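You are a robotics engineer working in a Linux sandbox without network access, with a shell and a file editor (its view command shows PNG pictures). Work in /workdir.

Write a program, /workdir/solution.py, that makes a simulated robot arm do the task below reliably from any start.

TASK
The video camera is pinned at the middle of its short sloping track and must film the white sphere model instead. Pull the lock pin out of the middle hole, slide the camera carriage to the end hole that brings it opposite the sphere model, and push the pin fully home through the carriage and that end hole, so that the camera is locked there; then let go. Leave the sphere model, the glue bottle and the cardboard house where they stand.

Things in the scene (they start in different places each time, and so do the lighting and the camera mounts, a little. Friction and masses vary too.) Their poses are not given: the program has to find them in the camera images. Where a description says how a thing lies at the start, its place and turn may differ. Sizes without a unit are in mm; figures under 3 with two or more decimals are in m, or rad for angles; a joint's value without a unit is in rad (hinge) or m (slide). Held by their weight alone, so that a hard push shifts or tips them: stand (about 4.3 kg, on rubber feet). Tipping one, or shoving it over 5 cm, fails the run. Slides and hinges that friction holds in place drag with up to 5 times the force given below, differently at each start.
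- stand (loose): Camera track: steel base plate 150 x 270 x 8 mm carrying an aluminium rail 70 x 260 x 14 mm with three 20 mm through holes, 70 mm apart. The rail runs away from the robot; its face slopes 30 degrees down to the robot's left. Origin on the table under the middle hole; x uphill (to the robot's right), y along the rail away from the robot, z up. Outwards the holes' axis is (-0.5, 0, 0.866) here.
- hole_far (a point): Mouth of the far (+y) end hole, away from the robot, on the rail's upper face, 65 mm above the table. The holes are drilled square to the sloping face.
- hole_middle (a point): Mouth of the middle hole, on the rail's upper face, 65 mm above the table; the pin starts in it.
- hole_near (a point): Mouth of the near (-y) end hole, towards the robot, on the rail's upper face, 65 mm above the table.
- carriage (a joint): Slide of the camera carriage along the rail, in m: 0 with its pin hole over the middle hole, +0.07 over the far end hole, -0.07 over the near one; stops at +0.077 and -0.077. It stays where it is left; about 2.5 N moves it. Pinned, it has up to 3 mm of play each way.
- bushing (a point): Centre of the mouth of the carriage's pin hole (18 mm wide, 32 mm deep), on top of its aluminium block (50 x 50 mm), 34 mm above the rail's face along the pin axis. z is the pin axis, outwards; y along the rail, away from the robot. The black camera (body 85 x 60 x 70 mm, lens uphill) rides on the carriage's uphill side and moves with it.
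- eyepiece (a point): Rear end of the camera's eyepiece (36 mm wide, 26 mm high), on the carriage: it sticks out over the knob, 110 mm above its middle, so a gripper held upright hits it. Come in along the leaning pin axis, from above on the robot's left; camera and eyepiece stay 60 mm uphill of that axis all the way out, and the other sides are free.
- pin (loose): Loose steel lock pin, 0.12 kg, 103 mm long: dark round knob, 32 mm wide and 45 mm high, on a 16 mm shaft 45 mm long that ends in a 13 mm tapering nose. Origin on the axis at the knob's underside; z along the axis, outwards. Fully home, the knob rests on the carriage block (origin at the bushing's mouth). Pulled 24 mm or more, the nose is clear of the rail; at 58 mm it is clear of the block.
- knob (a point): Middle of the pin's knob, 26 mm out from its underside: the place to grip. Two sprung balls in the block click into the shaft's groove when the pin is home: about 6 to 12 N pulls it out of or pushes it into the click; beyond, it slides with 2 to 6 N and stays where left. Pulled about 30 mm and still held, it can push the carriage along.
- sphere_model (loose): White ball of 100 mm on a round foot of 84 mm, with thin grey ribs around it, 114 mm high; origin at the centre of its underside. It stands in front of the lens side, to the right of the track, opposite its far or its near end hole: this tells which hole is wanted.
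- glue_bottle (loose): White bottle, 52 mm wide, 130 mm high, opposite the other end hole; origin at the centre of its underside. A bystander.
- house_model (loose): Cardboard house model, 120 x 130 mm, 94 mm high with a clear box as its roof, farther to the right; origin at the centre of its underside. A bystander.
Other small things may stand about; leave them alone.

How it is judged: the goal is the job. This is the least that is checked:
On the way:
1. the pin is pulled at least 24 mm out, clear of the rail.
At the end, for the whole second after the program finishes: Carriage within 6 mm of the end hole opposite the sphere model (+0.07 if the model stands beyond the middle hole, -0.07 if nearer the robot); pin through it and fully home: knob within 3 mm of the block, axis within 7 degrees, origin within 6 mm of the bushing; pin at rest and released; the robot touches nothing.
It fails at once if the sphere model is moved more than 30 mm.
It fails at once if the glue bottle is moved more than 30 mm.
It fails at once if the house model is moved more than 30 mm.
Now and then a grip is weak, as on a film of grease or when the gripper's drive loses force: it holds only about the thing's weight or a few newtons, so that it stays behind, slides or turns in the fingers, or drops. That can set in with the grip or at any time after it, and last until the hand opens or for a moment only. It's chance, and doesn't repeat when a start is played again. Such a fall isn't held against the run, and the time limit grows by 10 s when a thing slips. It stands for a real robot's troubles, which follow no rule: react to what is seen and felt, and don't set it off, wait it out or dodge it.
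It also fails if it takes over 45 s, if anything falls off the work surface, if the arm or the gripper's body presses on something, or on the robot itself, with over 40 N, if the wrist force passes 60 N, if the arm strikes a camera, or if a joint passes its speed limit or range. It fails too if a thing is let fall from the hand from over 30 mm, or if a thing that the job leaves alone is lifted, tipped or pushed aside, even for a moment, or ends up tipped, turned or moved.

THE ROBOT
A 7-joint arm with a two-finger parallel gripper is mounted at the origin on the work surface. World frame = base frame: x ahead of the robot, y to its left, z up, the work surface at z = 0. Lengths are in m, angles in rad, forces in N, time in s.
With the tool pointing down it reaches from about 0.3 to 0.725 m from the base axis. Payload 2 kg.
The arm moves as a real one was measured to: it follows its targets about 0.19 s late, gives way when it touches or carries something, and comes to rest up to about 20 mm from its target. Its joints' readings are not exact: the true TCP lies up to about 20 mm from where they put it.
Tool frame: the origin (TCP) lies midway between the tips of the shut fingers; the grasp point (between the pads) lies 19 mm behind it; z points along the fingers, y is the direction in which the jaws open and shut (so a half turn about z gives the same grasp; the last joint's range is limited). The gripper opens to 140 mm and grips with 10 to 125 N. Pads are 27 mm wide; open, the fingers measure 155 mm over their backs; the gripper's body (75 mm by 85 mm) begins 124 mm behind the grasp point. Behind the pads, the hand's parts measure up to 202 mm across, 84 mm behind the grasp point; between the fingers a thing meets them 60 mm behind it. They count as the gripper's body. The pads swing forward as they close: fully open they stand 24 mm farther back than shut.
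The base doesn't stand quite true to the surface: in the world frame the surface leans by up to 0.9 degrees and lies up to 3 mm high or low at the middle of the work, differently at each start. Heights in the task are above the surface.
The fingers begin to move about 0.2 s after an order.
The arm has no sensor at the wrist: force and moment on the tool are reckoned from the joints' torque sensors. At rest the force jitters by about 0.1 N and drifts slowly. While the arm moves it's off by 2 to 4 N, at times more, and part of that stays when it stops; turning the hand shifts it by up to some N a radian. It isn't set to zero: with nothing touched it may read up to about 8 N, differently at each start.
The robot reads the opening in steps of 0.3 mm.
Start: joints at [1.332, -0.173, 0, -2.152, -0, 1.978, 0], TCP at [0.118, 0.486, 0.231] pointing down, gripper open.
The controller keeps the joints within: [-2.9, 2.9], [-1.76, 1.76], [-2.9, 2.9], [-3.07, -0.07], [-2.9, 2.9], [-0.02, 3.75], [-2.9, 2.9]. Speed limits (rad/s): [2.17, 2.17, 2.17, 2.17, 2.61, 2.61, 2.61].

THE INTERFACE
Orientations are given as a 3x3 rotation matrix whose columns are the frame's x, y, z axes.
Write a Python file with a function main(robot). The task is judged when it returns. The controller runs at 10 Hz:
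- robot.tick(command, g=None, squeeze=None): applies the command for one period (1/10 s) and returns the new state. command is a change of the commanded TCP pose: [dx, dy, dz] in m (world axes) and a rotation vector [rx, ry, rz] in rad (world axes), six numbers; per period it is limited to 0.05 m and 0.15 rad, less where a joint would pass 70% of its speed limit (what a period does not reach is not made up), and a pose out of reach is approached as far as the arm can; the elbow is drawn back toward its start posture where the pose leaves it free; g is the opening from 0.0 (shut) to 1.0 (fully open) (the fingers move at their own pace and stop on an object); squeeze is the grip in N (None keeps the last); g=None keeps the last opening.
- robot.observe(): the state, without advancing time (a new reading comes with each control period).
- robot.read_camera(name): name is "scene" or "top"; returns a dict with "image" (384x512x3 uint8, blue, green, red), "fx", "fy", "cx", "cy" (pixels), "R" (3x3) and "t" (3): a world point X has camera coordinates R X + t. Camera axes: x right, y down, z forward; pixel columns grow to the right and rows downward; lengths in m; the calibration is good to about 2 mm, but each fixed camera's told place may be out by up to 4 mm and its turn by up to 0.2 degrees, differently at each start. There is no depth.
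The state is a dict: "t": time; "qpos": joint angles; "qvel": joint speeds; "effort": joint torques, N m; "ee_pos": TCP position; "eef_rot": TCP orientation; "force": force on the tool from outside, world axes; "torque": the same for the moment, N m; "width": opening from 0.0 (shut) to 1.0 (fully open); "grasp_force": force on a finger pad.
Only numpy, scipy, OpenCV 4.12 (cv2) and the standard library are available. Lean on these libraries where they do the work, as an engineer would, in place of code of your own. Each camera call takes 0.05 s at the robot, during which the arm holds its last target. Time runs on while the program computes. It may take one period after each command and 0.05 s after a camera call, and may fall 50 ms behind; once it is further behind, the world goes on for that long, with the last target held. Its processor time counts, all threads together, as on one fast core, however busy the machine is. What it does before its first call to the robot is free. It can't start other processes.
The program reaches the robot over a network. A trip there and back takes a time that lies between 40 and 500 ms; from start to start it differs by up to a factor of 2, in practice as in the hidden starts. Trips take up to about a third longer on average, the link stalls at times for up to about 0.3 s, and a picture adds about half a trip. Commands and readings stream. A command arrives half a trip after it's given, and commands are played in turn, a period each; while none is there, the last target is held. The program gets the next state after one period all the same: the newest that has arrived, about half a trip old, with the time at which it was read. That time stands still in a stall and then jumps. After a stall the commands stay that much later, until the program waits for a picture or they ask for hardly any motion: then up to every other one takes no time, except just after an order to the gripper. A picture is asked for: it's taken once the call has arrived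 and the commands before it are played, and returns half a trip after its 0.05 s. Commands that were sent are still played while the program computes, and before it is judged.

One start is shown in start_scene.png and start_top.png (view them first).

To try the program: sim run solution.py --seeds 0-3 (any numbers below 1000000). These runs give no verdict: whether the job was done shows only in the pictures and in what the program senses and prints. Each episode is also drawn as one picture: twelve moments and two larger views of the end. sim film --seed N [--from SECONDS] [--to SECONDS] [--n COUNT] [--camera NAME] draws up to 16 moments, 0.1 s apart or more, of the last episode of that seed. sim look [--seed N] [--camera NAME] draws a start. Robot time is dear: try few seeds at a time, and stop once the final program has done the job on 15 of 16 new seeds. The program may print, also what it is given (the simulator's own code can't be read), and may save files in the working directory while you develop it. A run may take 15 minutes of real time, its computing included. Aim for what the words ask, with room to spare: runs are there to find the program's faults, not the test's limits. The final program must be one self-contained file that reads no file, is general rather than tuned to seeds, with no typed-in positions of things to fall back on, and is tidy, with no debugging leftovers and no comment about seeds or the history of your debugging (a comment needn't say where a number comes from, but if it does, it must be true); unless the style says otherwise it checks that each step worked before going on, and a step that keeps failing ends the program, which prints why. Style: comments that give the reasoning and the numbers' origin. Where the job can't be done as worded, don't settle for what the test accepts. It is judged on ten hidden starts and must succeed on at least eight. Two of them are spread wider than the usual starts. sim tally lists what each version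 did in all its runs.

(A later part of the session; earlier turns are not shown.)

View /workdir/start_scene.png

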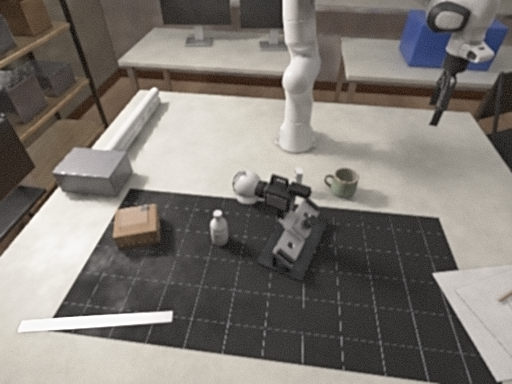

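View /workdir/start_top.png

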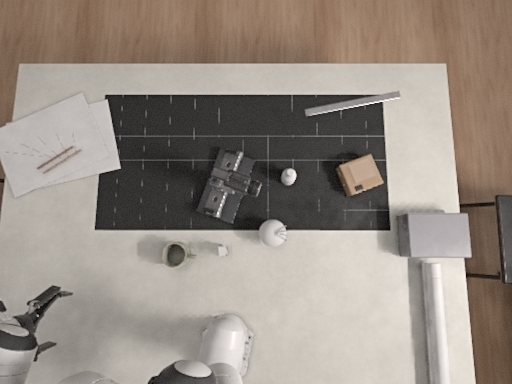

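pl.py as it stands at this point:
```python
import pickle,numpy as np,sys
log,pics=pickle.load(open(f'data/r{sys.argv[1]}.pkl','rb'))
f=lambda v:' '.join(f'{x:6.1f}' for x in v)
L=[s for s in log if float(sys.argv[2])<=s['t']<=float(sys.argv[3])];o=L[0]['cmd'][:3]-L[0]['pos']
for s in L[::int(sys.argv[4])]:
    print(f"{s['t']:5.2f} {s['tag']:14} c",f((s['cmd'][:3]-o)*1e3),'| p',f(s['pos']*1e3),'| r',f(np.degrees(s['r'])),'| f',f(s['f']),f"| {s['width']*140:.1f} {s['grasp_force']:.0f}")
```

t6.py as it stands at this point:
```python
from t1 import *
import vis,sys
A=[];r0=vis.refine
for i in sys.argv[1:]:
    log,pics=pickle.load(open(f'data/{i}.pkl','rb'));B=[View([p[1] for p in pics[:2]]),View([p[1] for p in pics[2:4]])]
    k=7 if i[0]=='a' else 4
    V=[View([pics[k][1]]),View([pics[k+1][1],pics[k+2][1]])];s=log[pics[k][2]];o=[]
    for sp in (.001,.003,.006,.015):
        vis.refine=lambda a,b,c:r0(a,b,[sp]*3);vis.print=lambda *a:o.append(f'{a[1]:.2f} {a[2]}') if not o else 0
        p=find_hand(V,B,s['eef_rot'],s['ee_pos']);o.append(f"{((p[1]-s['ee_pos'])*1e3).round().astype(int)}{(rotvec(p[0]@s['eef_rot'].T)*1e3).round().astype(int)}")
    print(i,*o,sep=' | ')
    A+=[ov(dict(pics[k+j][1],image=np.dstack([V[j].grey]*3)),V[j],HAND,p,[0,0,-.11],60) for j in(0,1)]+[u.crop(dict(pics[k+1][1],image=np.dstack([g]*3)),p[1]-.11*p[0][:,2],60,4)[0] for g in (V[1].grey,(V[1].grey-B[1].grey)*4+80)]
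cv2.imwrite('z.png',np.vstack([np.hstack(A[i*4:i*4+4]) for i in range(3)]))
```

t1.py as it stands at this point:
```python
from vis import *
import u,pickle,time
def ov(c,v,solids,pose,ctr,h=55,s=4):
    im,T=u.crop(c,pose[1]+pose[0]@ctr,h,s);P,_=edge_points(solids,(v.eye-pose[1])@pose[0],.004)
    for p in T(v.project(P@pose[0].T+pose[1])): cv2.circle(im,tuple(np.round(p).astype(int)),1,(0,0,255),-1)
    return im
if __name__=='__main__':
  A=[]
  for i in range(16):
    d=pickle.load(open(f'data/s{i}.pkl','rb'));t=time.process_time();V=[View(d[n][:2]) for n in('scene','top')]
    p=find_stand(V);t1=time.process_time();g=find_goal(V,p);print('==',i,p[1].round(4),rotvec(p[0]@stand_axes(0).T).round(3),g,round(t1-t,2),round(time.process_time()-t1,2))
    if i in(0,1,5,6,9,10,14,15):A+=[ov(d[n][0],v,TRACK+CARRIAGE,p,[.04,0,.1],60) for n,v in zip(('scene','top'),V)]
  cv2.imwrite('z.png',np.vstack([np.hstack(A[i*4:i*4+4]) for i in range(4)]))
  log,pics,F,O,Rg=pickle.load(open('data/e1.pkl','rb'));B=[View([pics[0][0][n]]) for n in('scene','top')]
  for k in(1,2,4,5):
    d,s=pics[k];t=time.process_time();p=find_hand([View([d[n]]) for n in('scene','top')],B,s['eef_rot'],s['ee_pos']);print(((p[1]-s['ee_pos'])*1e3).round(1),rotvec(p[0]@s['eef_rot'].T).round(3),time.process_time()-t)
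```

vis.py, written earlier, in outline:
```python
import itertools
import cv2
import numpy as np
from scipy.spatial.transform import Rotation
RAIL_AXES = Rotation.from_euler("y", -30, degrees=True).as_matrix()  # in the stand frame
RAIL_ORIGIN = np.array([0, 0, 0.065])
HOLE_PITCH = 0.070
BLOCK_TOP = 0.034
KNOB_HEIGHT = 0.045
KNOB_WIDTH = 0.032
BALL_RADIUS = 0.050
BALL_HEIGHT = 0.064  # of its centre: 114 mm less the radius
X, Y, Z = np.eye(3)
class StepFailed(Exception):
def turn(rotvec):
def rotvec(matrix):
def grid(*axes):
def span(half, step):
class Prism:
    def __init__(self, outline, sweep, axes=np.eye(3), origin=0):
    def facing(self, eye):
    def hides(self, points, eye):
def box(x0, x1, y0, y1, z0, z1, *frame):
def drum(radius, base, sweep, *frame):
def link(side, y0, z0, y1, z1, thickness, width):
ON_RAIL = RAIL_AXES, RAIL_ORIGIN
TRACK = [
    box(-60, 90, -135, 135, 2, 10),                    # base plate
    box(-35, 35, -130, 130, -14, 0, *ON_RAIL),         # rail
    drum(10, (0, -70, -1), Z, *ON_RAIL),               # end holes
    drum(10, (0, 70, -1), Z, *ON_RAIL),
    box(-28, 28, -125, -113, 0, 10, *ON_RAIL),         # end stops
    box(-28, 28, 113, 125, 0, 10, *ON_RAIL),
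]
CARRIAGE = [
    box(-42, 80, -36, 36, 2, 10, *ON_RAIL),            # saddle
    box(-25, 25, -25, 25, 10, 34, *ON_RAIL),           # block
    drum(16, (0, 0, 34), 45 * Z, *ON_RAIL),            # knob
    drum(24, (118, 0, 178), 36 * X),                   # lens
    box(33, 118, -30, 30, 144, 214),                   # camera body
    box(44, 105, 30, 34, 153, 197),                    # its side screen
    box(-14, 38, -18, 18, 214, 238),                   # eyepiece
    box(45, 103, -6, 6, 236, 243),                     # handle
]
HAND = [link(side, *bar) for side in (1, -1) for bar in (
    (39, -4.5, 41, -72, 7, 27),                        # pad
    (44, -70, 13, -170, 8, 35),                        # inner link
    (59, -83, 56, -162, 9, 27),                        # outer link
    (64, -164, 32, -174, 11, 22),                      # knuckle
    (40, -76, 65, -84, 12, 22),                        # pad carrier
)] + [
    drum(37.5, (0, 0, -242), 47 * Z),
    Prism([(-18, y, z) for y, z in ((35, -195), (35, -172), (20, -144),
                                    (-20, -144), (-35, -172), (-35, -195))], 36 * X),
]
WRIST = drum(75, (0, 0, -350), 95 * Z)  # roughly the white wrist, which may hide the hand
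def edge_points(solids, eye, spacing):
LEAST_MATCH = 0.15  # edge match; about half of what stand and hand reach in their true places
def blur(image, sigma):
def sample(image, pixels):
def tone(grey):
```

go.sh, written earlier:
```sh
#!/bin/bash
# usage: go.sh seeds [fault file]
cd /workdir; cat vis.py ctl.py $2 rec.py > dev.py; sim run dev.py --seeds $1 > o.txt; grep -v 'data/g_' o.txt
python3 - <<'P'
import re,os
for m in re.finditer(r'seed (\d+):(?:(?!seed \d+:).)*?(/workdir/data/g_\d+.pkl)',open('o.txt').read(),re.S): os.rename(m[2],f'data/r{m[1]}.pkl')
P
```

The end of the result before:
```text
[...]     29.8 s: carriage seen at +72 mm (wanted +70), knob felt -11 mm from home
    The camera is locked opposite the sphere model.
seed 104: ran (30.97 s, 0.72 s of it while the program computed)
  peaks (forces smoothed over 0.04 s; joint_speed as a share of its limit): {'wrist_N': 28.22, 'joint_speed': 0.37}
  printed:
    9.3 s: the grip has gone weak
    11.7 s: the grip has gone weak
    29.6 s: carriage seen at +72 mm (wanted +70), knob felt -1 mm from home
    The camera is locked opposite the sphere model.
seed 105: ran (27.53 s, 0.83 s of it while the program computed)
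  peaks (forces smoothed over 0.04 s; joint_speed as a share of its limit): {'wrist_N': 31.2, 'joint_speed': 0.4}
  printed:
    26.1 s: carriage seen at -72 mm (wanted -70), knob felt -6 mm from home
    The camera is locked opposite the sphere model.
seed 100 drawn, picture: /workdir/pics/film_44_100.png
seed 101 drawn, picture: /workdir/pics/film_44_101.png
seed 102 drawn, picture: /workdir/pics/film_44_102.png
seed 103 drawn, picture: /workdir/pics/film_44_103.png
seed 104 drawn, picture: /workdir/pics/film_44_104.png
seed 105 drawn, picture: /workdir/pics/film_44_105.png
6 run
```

```bash
cd /workdir; bash go.sh 103,105 | grep -v follow; python3 pl.py 103 8.5 10.5 2| cut -c1-16,46-; for i in 103 105; do python3 pl.py $i 15 50 2 | grep -e press -e withdraw| cut -c1-16,46-; done;  OPENBLAS_NUM_THREADS=1 python3 t6.py r103 r105 r15
```

View /workdir/z.png

View /workdir/pics/film_44_103.png

```text
seed 103: ran (26.62 s, 0.93 s of it while the program computed)
  peaks (forces smoothed over 0.04 s; joint_speed as a share of its limit): {'wrist_N': 31.2, 'joint_speed': 0.42}
  printed:
    DBG stand 0.271 [ 0.5322 -0.0378  0.004 ] 0.035 [0.29, 0.26, 0.17, 0.17, 0.16, 0.15, 0.14, 0.14]
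    DBG ball 1 0.64 [0.256 0.118 0.064]
    DBG ball -1 0.11 [ 0.232 -0.122  0.064]
    DBG hand 0.279 [-6. -3. -9.]
    DBG cal [ -7.3  -2.3 -10.8] [ 0.003 -0.003 -0.003] lean 24.0
    DBG carriage 68.0
    DBG pushed [ 0.  67.  -0.3]
    DBG carriage 71.5
    DBG pressed [ -0.5   2.9 -10.8] 23.8667
    25.2 s: carriage seen at +71 mm (wanted +70), knob felt -11 mm from home
    The camera is locked opposite the sphere model.
seed 105: ran (27.14 s, 1.01 s of it while the program computed)
  peaks (forces smoothed over 0.04 s; joint_speed as a share of its limit): {'wrist_N': 27.53, 'joint_speed': 0.39}
  printed:
    DBG stand 0.299 [0.6273 0.1853 0.016 ] -0.2 [0.35, 0.21, 0.21, 0.16, 0.15, 0.14, 0.14, 0.14]
    DBG ball 1 0.15 [0.264 0.122 0.064]
    DBG ball -1 0.61 [ 0.256 -0.11   0.064]
    DBG hand 0.367 [-3. -3. -3.]
    DBG cal [-4.1 -3.4 -2.8] [-0.005  0.004 -0.002] lean 24.0
    DBG carriage -69.0
    DBG pushed [  0.  -65.3  -2.3]
    DBG carriage -69.5
    DBG pressed [-4.6 -2.1 -6.4] 24.3167
    25.7 s: carriage seen at -69 mm (wanted -70), knob felt -6 mm from home
    The camera is locked opposite the sphere model.
seed 103 drawn, picture: /workdir/pics/film_46_103.png
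seed 105 drawn, picture: /workdir/pics/film_46_105.png
2 run
 8.58 grip       p   -0.8    0.2   66.3 | r   -0.1   -0.2    0.2 | f    1.1   -0.3    0.2 | 56.0 0
 8.78 set_jaws   p    0.0    0.8   65.9 | r   -0.0   -0.1    0.0 | f   -1.0   -0.7    0.0 | 56.0 0
 8.98 set_jaws   p   -0.0    0.9   65.9 | r   -0.0   -0.1    0.0 | f   -0.7   -0.2    0.1 | 48.2 0
 9.18 set_jaws   p    2.6    2.9   67.2 | r    0.2   -0.4   -0.1 | f    2.6   -8.2    8.2 | 25.6 118
 9.38 pull       p    2.7    2.9   67.3 | r    0.2   -0.4   -0.1 | f    2.2   -7.9    6.3 | 25.6 118
 9.58 pull       p    2.7    2.9   67.3 | r    0.3   -0.4   -0.1 | f    1.4   -7.6    5.0 | 25.6 118
 9.78 pull       p    2.6    2.7   67.4 | r    0.2   -0.3   -0.3 | f    2.5   -6.3    3.2 | 25.6 118
 9.97 pull       p    2.7    2.5   67.6 | r   -0.0   -0.0   -0.7 | f    3.4   -3.7   -1.5 | 25.6 118
10.18 pull       p    2.9    2.8   68.6 | r   -0.1    0.3   -1.1 | f    3.2   -3.9   -2.6 | 25.6 118
10.38 pull       p    2.7    2.8   69.1 | r   -0.1    0.3   -1.0 | f    2.7   -4.1   -3.8 | 25.6 117
20.27 withdraw   p    5.3   74.2   65.3 | r    0.9   -0.1   -0.6 | f   -1.0    0.1   -0.4 | 56.0 0
20.47 withdraw   p    5.4   74.4   65.5 | r    0.9   -0.1   -0.6 | f   -1.0    0.6   -0.9 | 56.0 0
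20.67 withdraw   p    1.8   80.1   74.3 | r    1.4    0.7   -1.0 | f   -0.8    0.0   -0.5 | 56.0 0
20.87 withdraw   p   -4.0   86.9   98.4 | r    1.5    1.2   -1.1 | f   -0.5    0.1   -1.1 | 56.0 0
21.07 withdraw   p   -5.2   87.5  129.0 | r    1.4    0.9   -0.9 | f   -1.2    0.4   -0.3 | 56.0 0
21.27 withdraw   p   -1.7   83.1  145.3 | r    1.1    0.2   -0.5 | f   -1.0    0.6   -0.3 | 56.0 0
21.47 withdraw   p    1.3   80.4  148.7 | r    0.7   -0.1   -0.3 | f   -0.9    0.0   -1.0 | 56.0 0
21.67 press      p    1.1   78.5  147.7 | r    0.3    0.0   -0.2 | f   -0.3    0.5   -0.9 | 56.0 0
21.87 press      p    0.2   77.3  147.8 | r    0.1   -0.0   -0.0 | f    0.8   -0.8    0.1 | 48.2 0
22.07 press      p    0.1   77.2  147.9 | r    0.1   -0.0   -0.0 | f    0.6   -1.2    0.3 | 0.9 0
22.27 press      p   -0.1   74.3  144.0 | r   -0.3   -0.1    0.1 | f    0.3   -0.8    0.7 | 0.0 0
22.46 press      p    1.3   69.3  133.8 | r   -1.2   -0.4    0.2 | f    0.1   -0.5    1.3 | 0.0 0
22.67 press      p    3.2   68.4  122.1 | r   -1.5   -0.8    0.7 | f   -0.4   -0.4    1.1 | 0.0 0
22.87 press      p    3.9   71.4  110.8 | r   -1.1   -0.9    1.0 | f    0.5   -0.1    1.2 | 0.0 0
23.07 press      p    2.8   74.4   99.2 | r   -0.5   -0.7    0.8 | f    0.1    0.2    1.1 | 0.0 0
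23.27 press      p    0.8   76.7   91.5 | r    0.1   -0.4    0.4 | f   -0.7   -0.6    2.7 | 0.0 2
23.46 press      p   -0.1   78.9   91.7 | r    1.0   -0.2    0.2 | f    0.8   -3.9    9.4 | 0.0 5
23.67 press      p   -0.4   79.3   91.4 | r    1.3   -0.2   -0.0 | f    1.1   -8.1   18.2 | 0.0 8
23.87 press      p   -0.5   79.0   91.0 | r    1.3   -0.3    0.0 | f    1.3   -7.1   21.1 | 0.0 10
24.67 press      p   -1.6   77.5   92.9 | r    1.1   -0.1    0.2 | f    0.3   -0.4   -0.2 | 0.0 0
24.87 press      p   -1.7   77.0   92.7 | r    0.9   -0.1    0.2 | f    0.4   -0.2   -0.1 | 0.0 0
25.07 press      p   -1.8   74.9  100.3 | r    0.0    0.1    0.1 | f    0.1   -0.0    0.5 | 0.0 0
20.32 withdraw   p    4.6  -70.0   62.4 | r    1.0    0.3   -0.1 | f    0.9   -0.3   -0.4 | 56.0 0
20.52 withdraw   p    3.3  -67.4   67.5 | r    1.3    0.7   -0.2 | f   -0.2   -0.2   -1.4 | 56.0 0
20.72 withdraw   p    2.6  -60.8   92.2 | r    2.1    1.3   -1.1 | f    0.7    0.7   -1.1 | 56.0 0
20.92 withdraw   p    2.8  -59.7  122.8 | r    1.9    1.4   -1.2 | f    0.4    0.4   -0.3 | 56.0 0
21.12 withdraw   p    1.8  -62.0  138.8 | r    1.0    0.9   -0.8 | f    1.1    0.3   -0.1 | 56.0 0
21.32 withdraw   p   -0.7  -61.9  140.0 | r    0.6    0.4   -0.4 | f    0.5    0.9   -0.6 | 56.0 0
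21.52 withdraw   p   -1.9  -61.3  142.7 | r    0.4    0.0   -0.4 | f    1.0    0.4    0.1 | 56.0 0
21.72 press      p   -1.6  -62.7  148.1 | r    0.2   -0.0   -0.2 | f    0.1    0.8   -0.4 | 56.0 0
21.92 press      p   -1.8  -63.4  150.5 | r    0.1    0.0   -0.1 | f   -0.3    0.0    0.1 | 56.0 0
22.12 press      p   -2.0  -63.6  150.4 | r    0.1    0.0   -0.1 | f   -0.1    0.6   -0.1 | 12.9 0
22.32 press      p   -1.9  -64.8  145.6 | r   -0.2   -0.4    0.0 | f   -0.4    1.2    0.9 | 0.0 0
22.52 press      p    1.5  -67.6  134.2 | r   -0.8   -1.4    0.1 | f   -0.8    0.2    0.8 | 0.0 0
22.67 press      p    1.5  -67.7  125.6 | r   -1.0   -1.6    0.4 | f   -0.9   -0.3    0.9 | 0.0 0
22.92 press      p   -2.3  -65.9  110.6 | r   -1.0   -1.2    1.1 | f   -0.4   -0.4    0.8 | 0.0 0
23.12 press      p   -3.8  -65.8  106.8 | r   -1.0   -1.0    1.2 | f   -0.2    0.4    0.4 | 0.0 0
23.32 press      p   -5.4  -66.3   97.8 | r   -1.1   -0.6    0.9 | f   -0.0   -0.3    1.3 | 0.0 0
23.52 press      p   -6.2  -65.5   96.9 | r   -0.3    0.4    0.5 | f    0.7   -2.4    6.8 | -0.0 4
23.72 press      p   -5.6  -66.1   96.5 | r    0.5    1.2    0.4 | f    0.6   -4.8   11.0 | -0.0 6
23.92 press      p   -4.7  -66.9   96.1 | r    0.8    1.6    0.4 | f    0.4   -4.6   15.4 | -0.0 8
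24.12 press      p   -4.7  -66.9   95.8 | r    0.9    1.6    0.4 | f   -0.1   -6.1   19.8 | -0.0 11
24.32 press      p   -4.6  -67.0   95.5 | r    0.9    1.6    0.4 | f   -0.2   -5.8   23.5 | -0.0 12
25.32 press      p   -6.0  -68.6   97.6 | r    0.9    1.6    0.6 | f   -0.3   -0.8    0.2 | -0.0 0
25.52 press      p   -1.2  -69.3  102.0 | r    0.5    0.7    0.3 | f   -1.0   -0.9   -0.4 | -0.0 0
25.72 press      p    1.9  -67.0  117.9 | r    0.2    0.3    0.1 | f    0.3    0.2   -0.3 | -0.0 0
r103 | 0.28 [-6. -3. -9.] | [ -7  -3 -10][ 0 -1 -1] | [ -7  -2 -11][ 3 -3 -3] | [ -8  -2 -11][ 7 -2 -9] | [ -7  -2 -11][  7 -13  -7]
r105 | 0.37 [-3. -3. -3.] | [-4 -3 -3][-1  0  1] | [-4 -3 -3][-5  4 -2] | [-4 -3 -3][-6  7  2] | [-4 -4 -2][-17   6  11]
r15 | 0.38 [ -9.   3. -15.] | [-10   3 -16][-1  2 -2] | [-12   3 -16][ 2 12 -9] | [-12   3 -17][  9  23 -12] | [-13   3 -18][ 21  31 -19]
```

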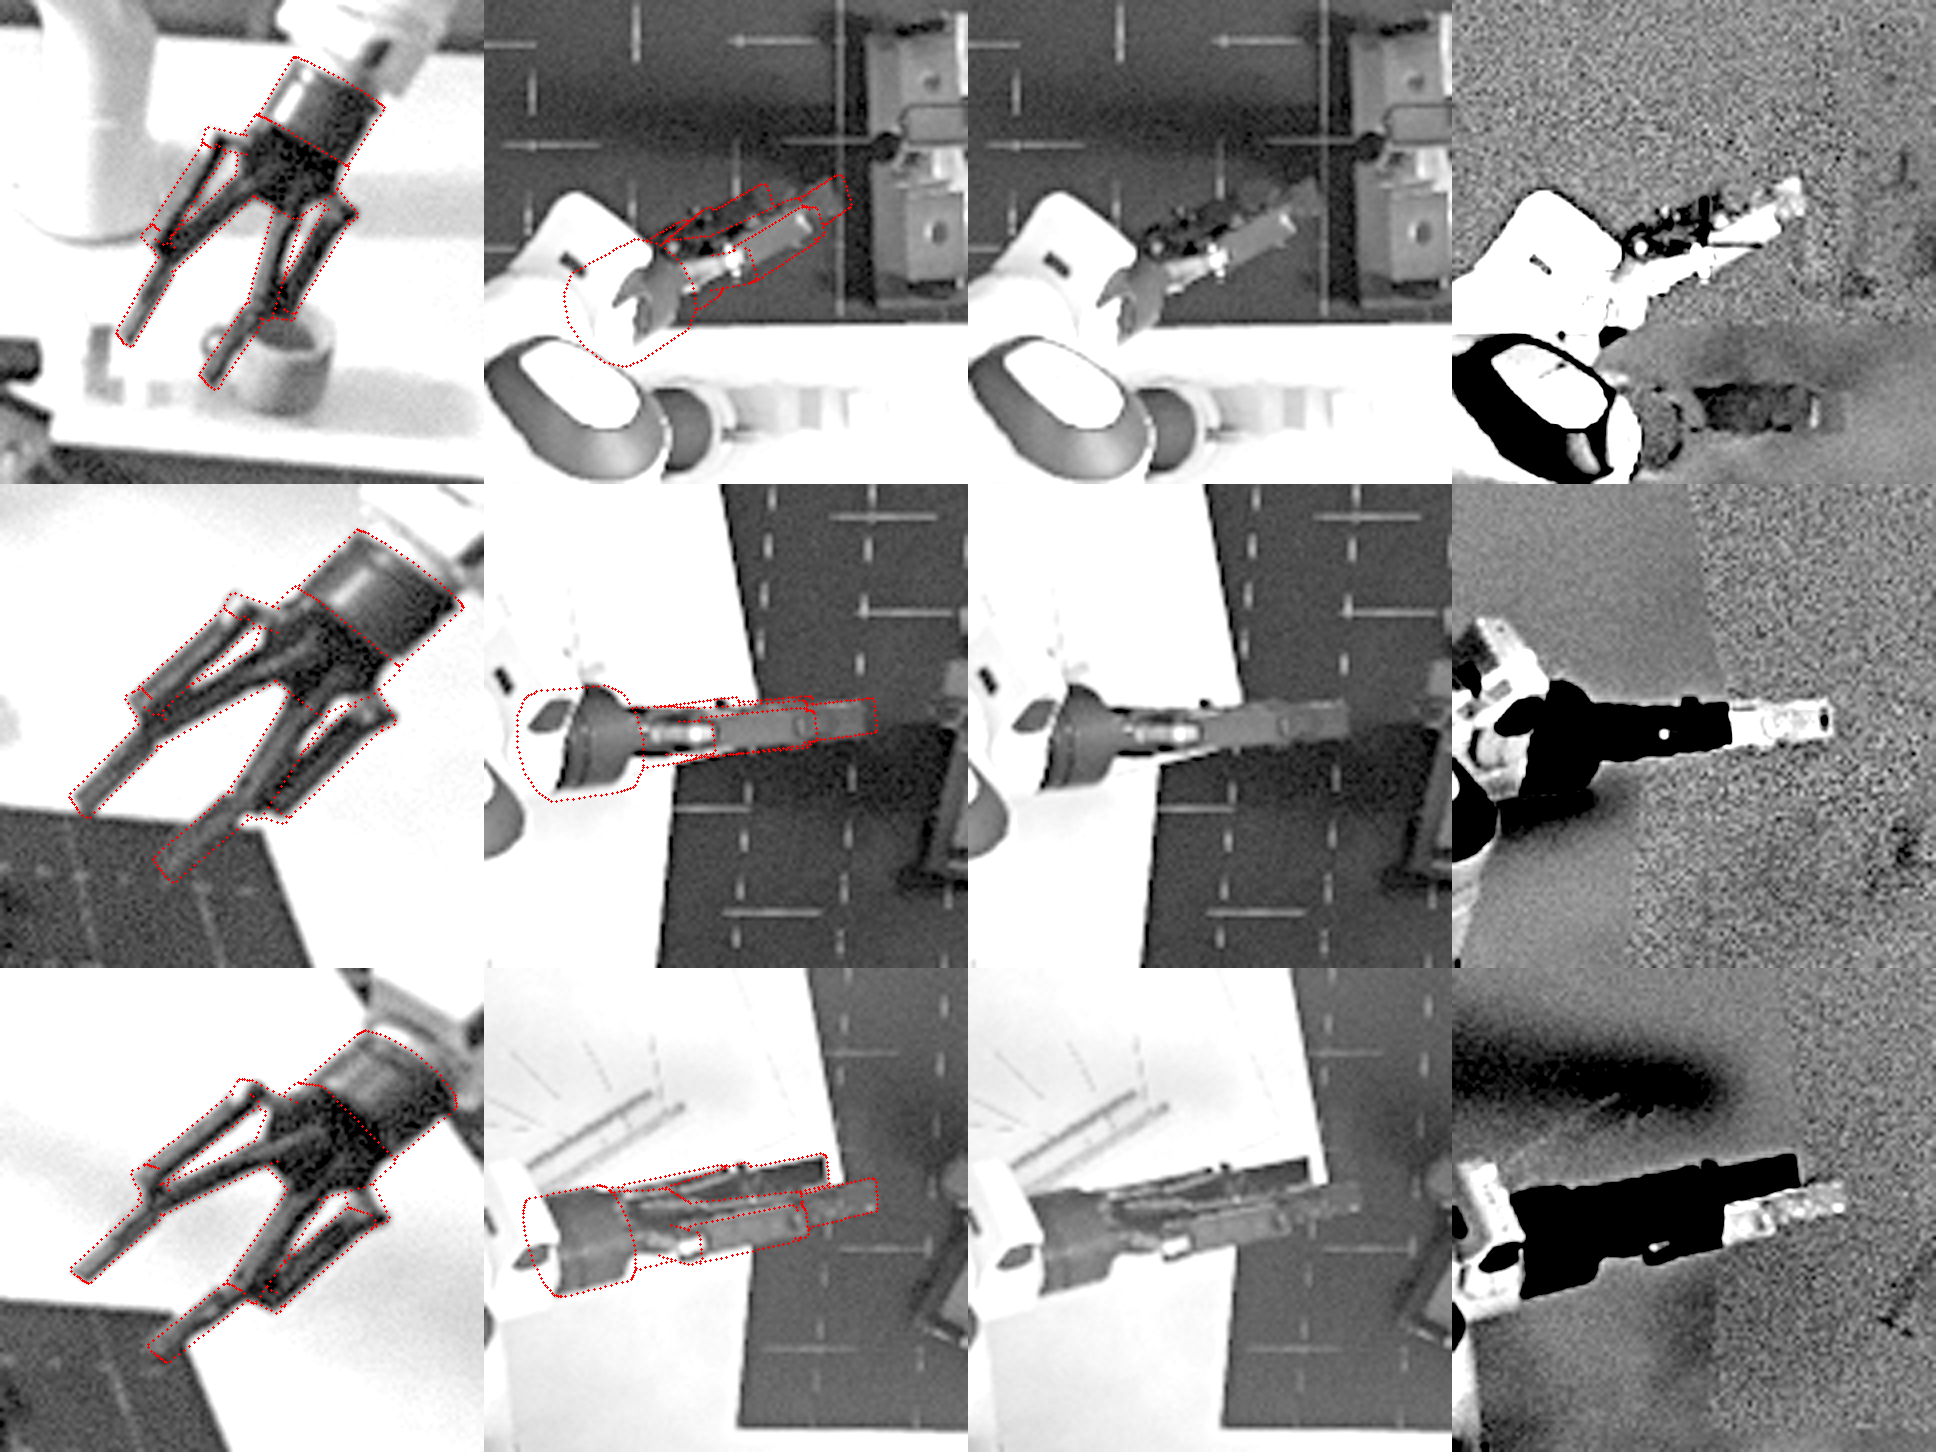

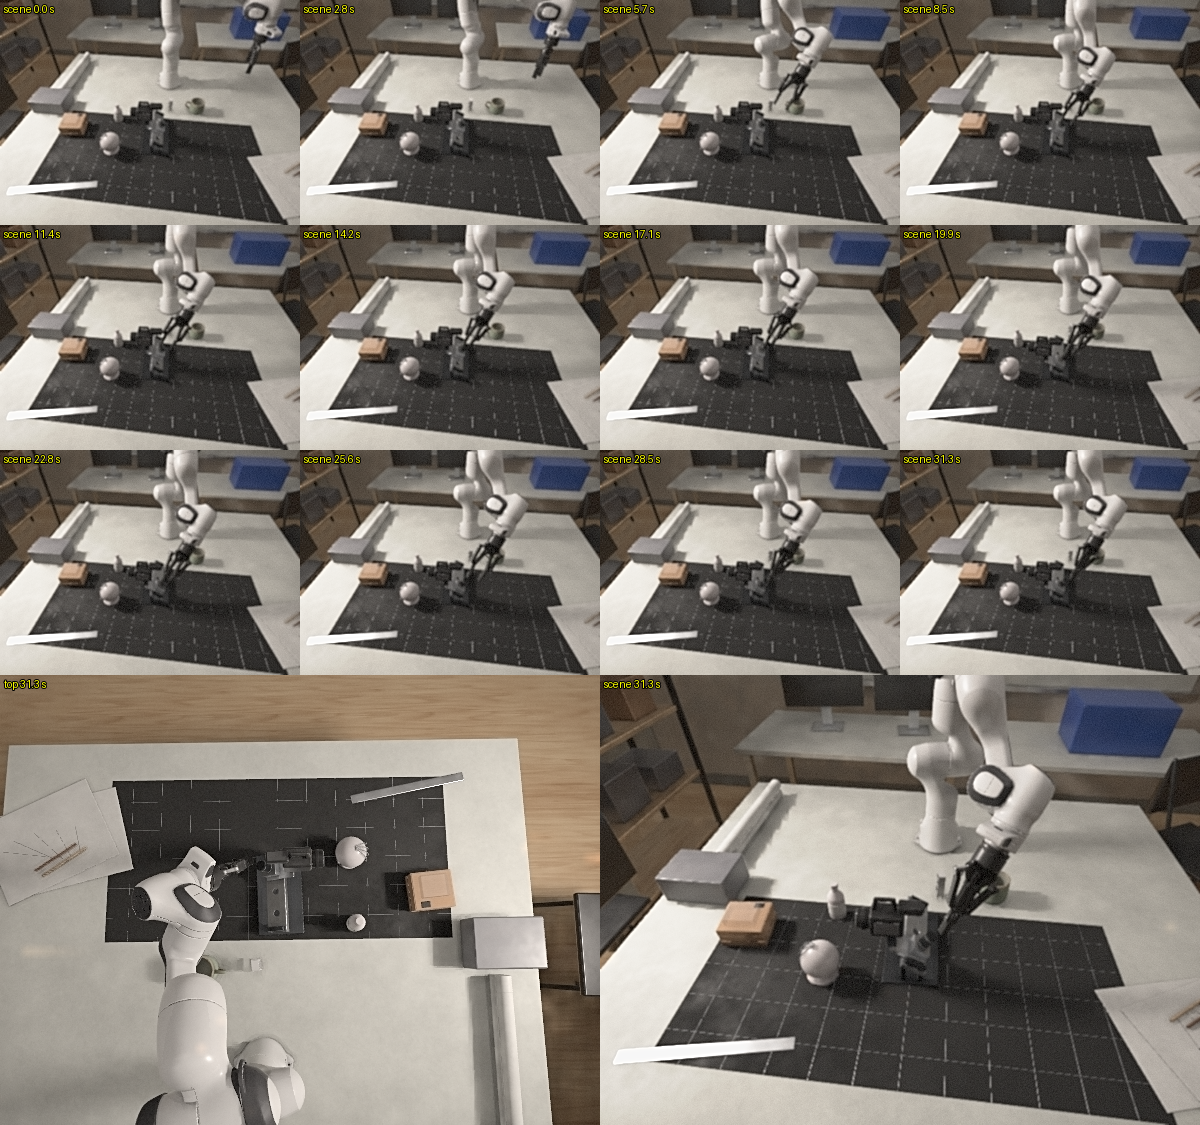

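```bash
cd /workdir; cat > t8.py <<'E'
from t1 import *
import vis,sys
vis.print=lambda *a:0
A=[]
for i in sys.argv[1:]:
    log,pics=pickle.load(open(f'data/r{i}.pkl','rb'));B=[View([p[1] for p in pics[:2]]),View([p[1] for p in pics[2:4]])];st=find_stand(B)
    kn=lambda p:p[0]@(RAIL_ORIGIN+RAIL_AXES@[0,0,.079])+p[1];F=st[0]@RAIL_AXES;o=[]
    for dz in(-.012,-.006,0,.006):
        p=(st[0],st[1]+(B[1].eye-st[1])/1.28*dz)
        for _ in range(2):P=[Painter(v,TRACK+CARRIAGE,p) for v in B];p=refine(P,p,[.001,.001,.1])
        o.append(f'{((kn(p)-kn(st))@F*1e3).round().astype(int)} {sum((q.residual(p)**2).sum() for q in P):.0f}')
    print(i,st[1].round(3),(st[0][:,2]*1e3).round()[:2],'press',round(min(s['pos'][2] for s in log if s['tag']=='press')*1e3-101.9,1),*o,sep=' | ')
    A+=[ov(dict(pics[2*j][1],image=np.dstack([B[j].grey]*3)),B[j],TRACK+CARRIAGE,st,[.04,0,.1],60,5) for j in(0,1)]+[u.crop(dict(pics[0][1],image=np.dstack([B[0].grey]*3)),st[1]+st[0]@[.04,0,.1],60,5)[0]]
cv2.imwrite('z.png',np.vstack([np.hstack(A[i*3:i*3+3]) for i in range(2)]))
E
OPENBLAS_NUM_THREADS=1 python3 t8.py 103 105 1 2 4 5 6 7 10 15
```

View /workdir/z.png

```text
103 | [ 0.533 -0.037  0.004] | [ -6. -11.] | press | -10.9 | [-5  1 -6] 77 | [-4  1 -5] 78 | [0 0 0] 81 | [ 4 -2  8] 81
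105 | [0.628 0.188 0.013] | [-4. -4.] | press | -6.4 | [-2  1 -2] 73 | [-1  0 -1] 72 | [-1  0  0] 72 | [0 0 0] 73
1 | [ 0.566  0.274 -0.002] | [ 4. -7.] | press | -3.1 | [-6  1 -5] 77 | [-4  0 -4] 78 | [1 0 0] 77 | [ 1 -1  1] 77
2 | [0.651 0.115 0.007] | [-1.  7.] | press | -1.8 | [-2  1 -2] 73 | [0 0 0] 72 | [0 0 0] 72 | [0 0 0] 72
4 | [ 0.644 -0.006  0.003] | [ 1. -0.] | press | 2.9 | [ 0  0 -1] 61 | [ 0  0 -1] 62 | [0 0 0] 63 | [0 0 1] 62
5 | [0.476 0.13  0.004] | [0. 3.] | press | -1.7 | [-1  0 -1] 73 | [-1  0 -1] 73 | [0 0 0] 73 | [0 0 1] 74
6 | [ 0.583 -0.039  0.001] | [5. 1.] | press | -1.3 | [ 0  0 -1] 57 | [0 0 0] 58 | [0 0 0] 58 | [0 0 1] 58
7 | [0.606 0.034 0.006] | [-7.  1.] | press | -0.6 | [-2  1 -4] 68 | [ 0  0 -1] 67 | [ 0  0 -1] 67 | [-1  0 -1] 68
10 | [ 0.551 -0.049  0.002] | [ 6. -3.] | press | 0.8 | [ 0  0 -1] 51 | [ 0  0 -1] 51 | [0 0 0] 52 | [0 0 0] 52
15 | [0.579 0.245 0.002] | [-2.  5.] | press | -3.5 | [-2  0 -2] 71 | [-1  0 -1] 70 | [0 0 0] 70 | [0 0 0] 70
```

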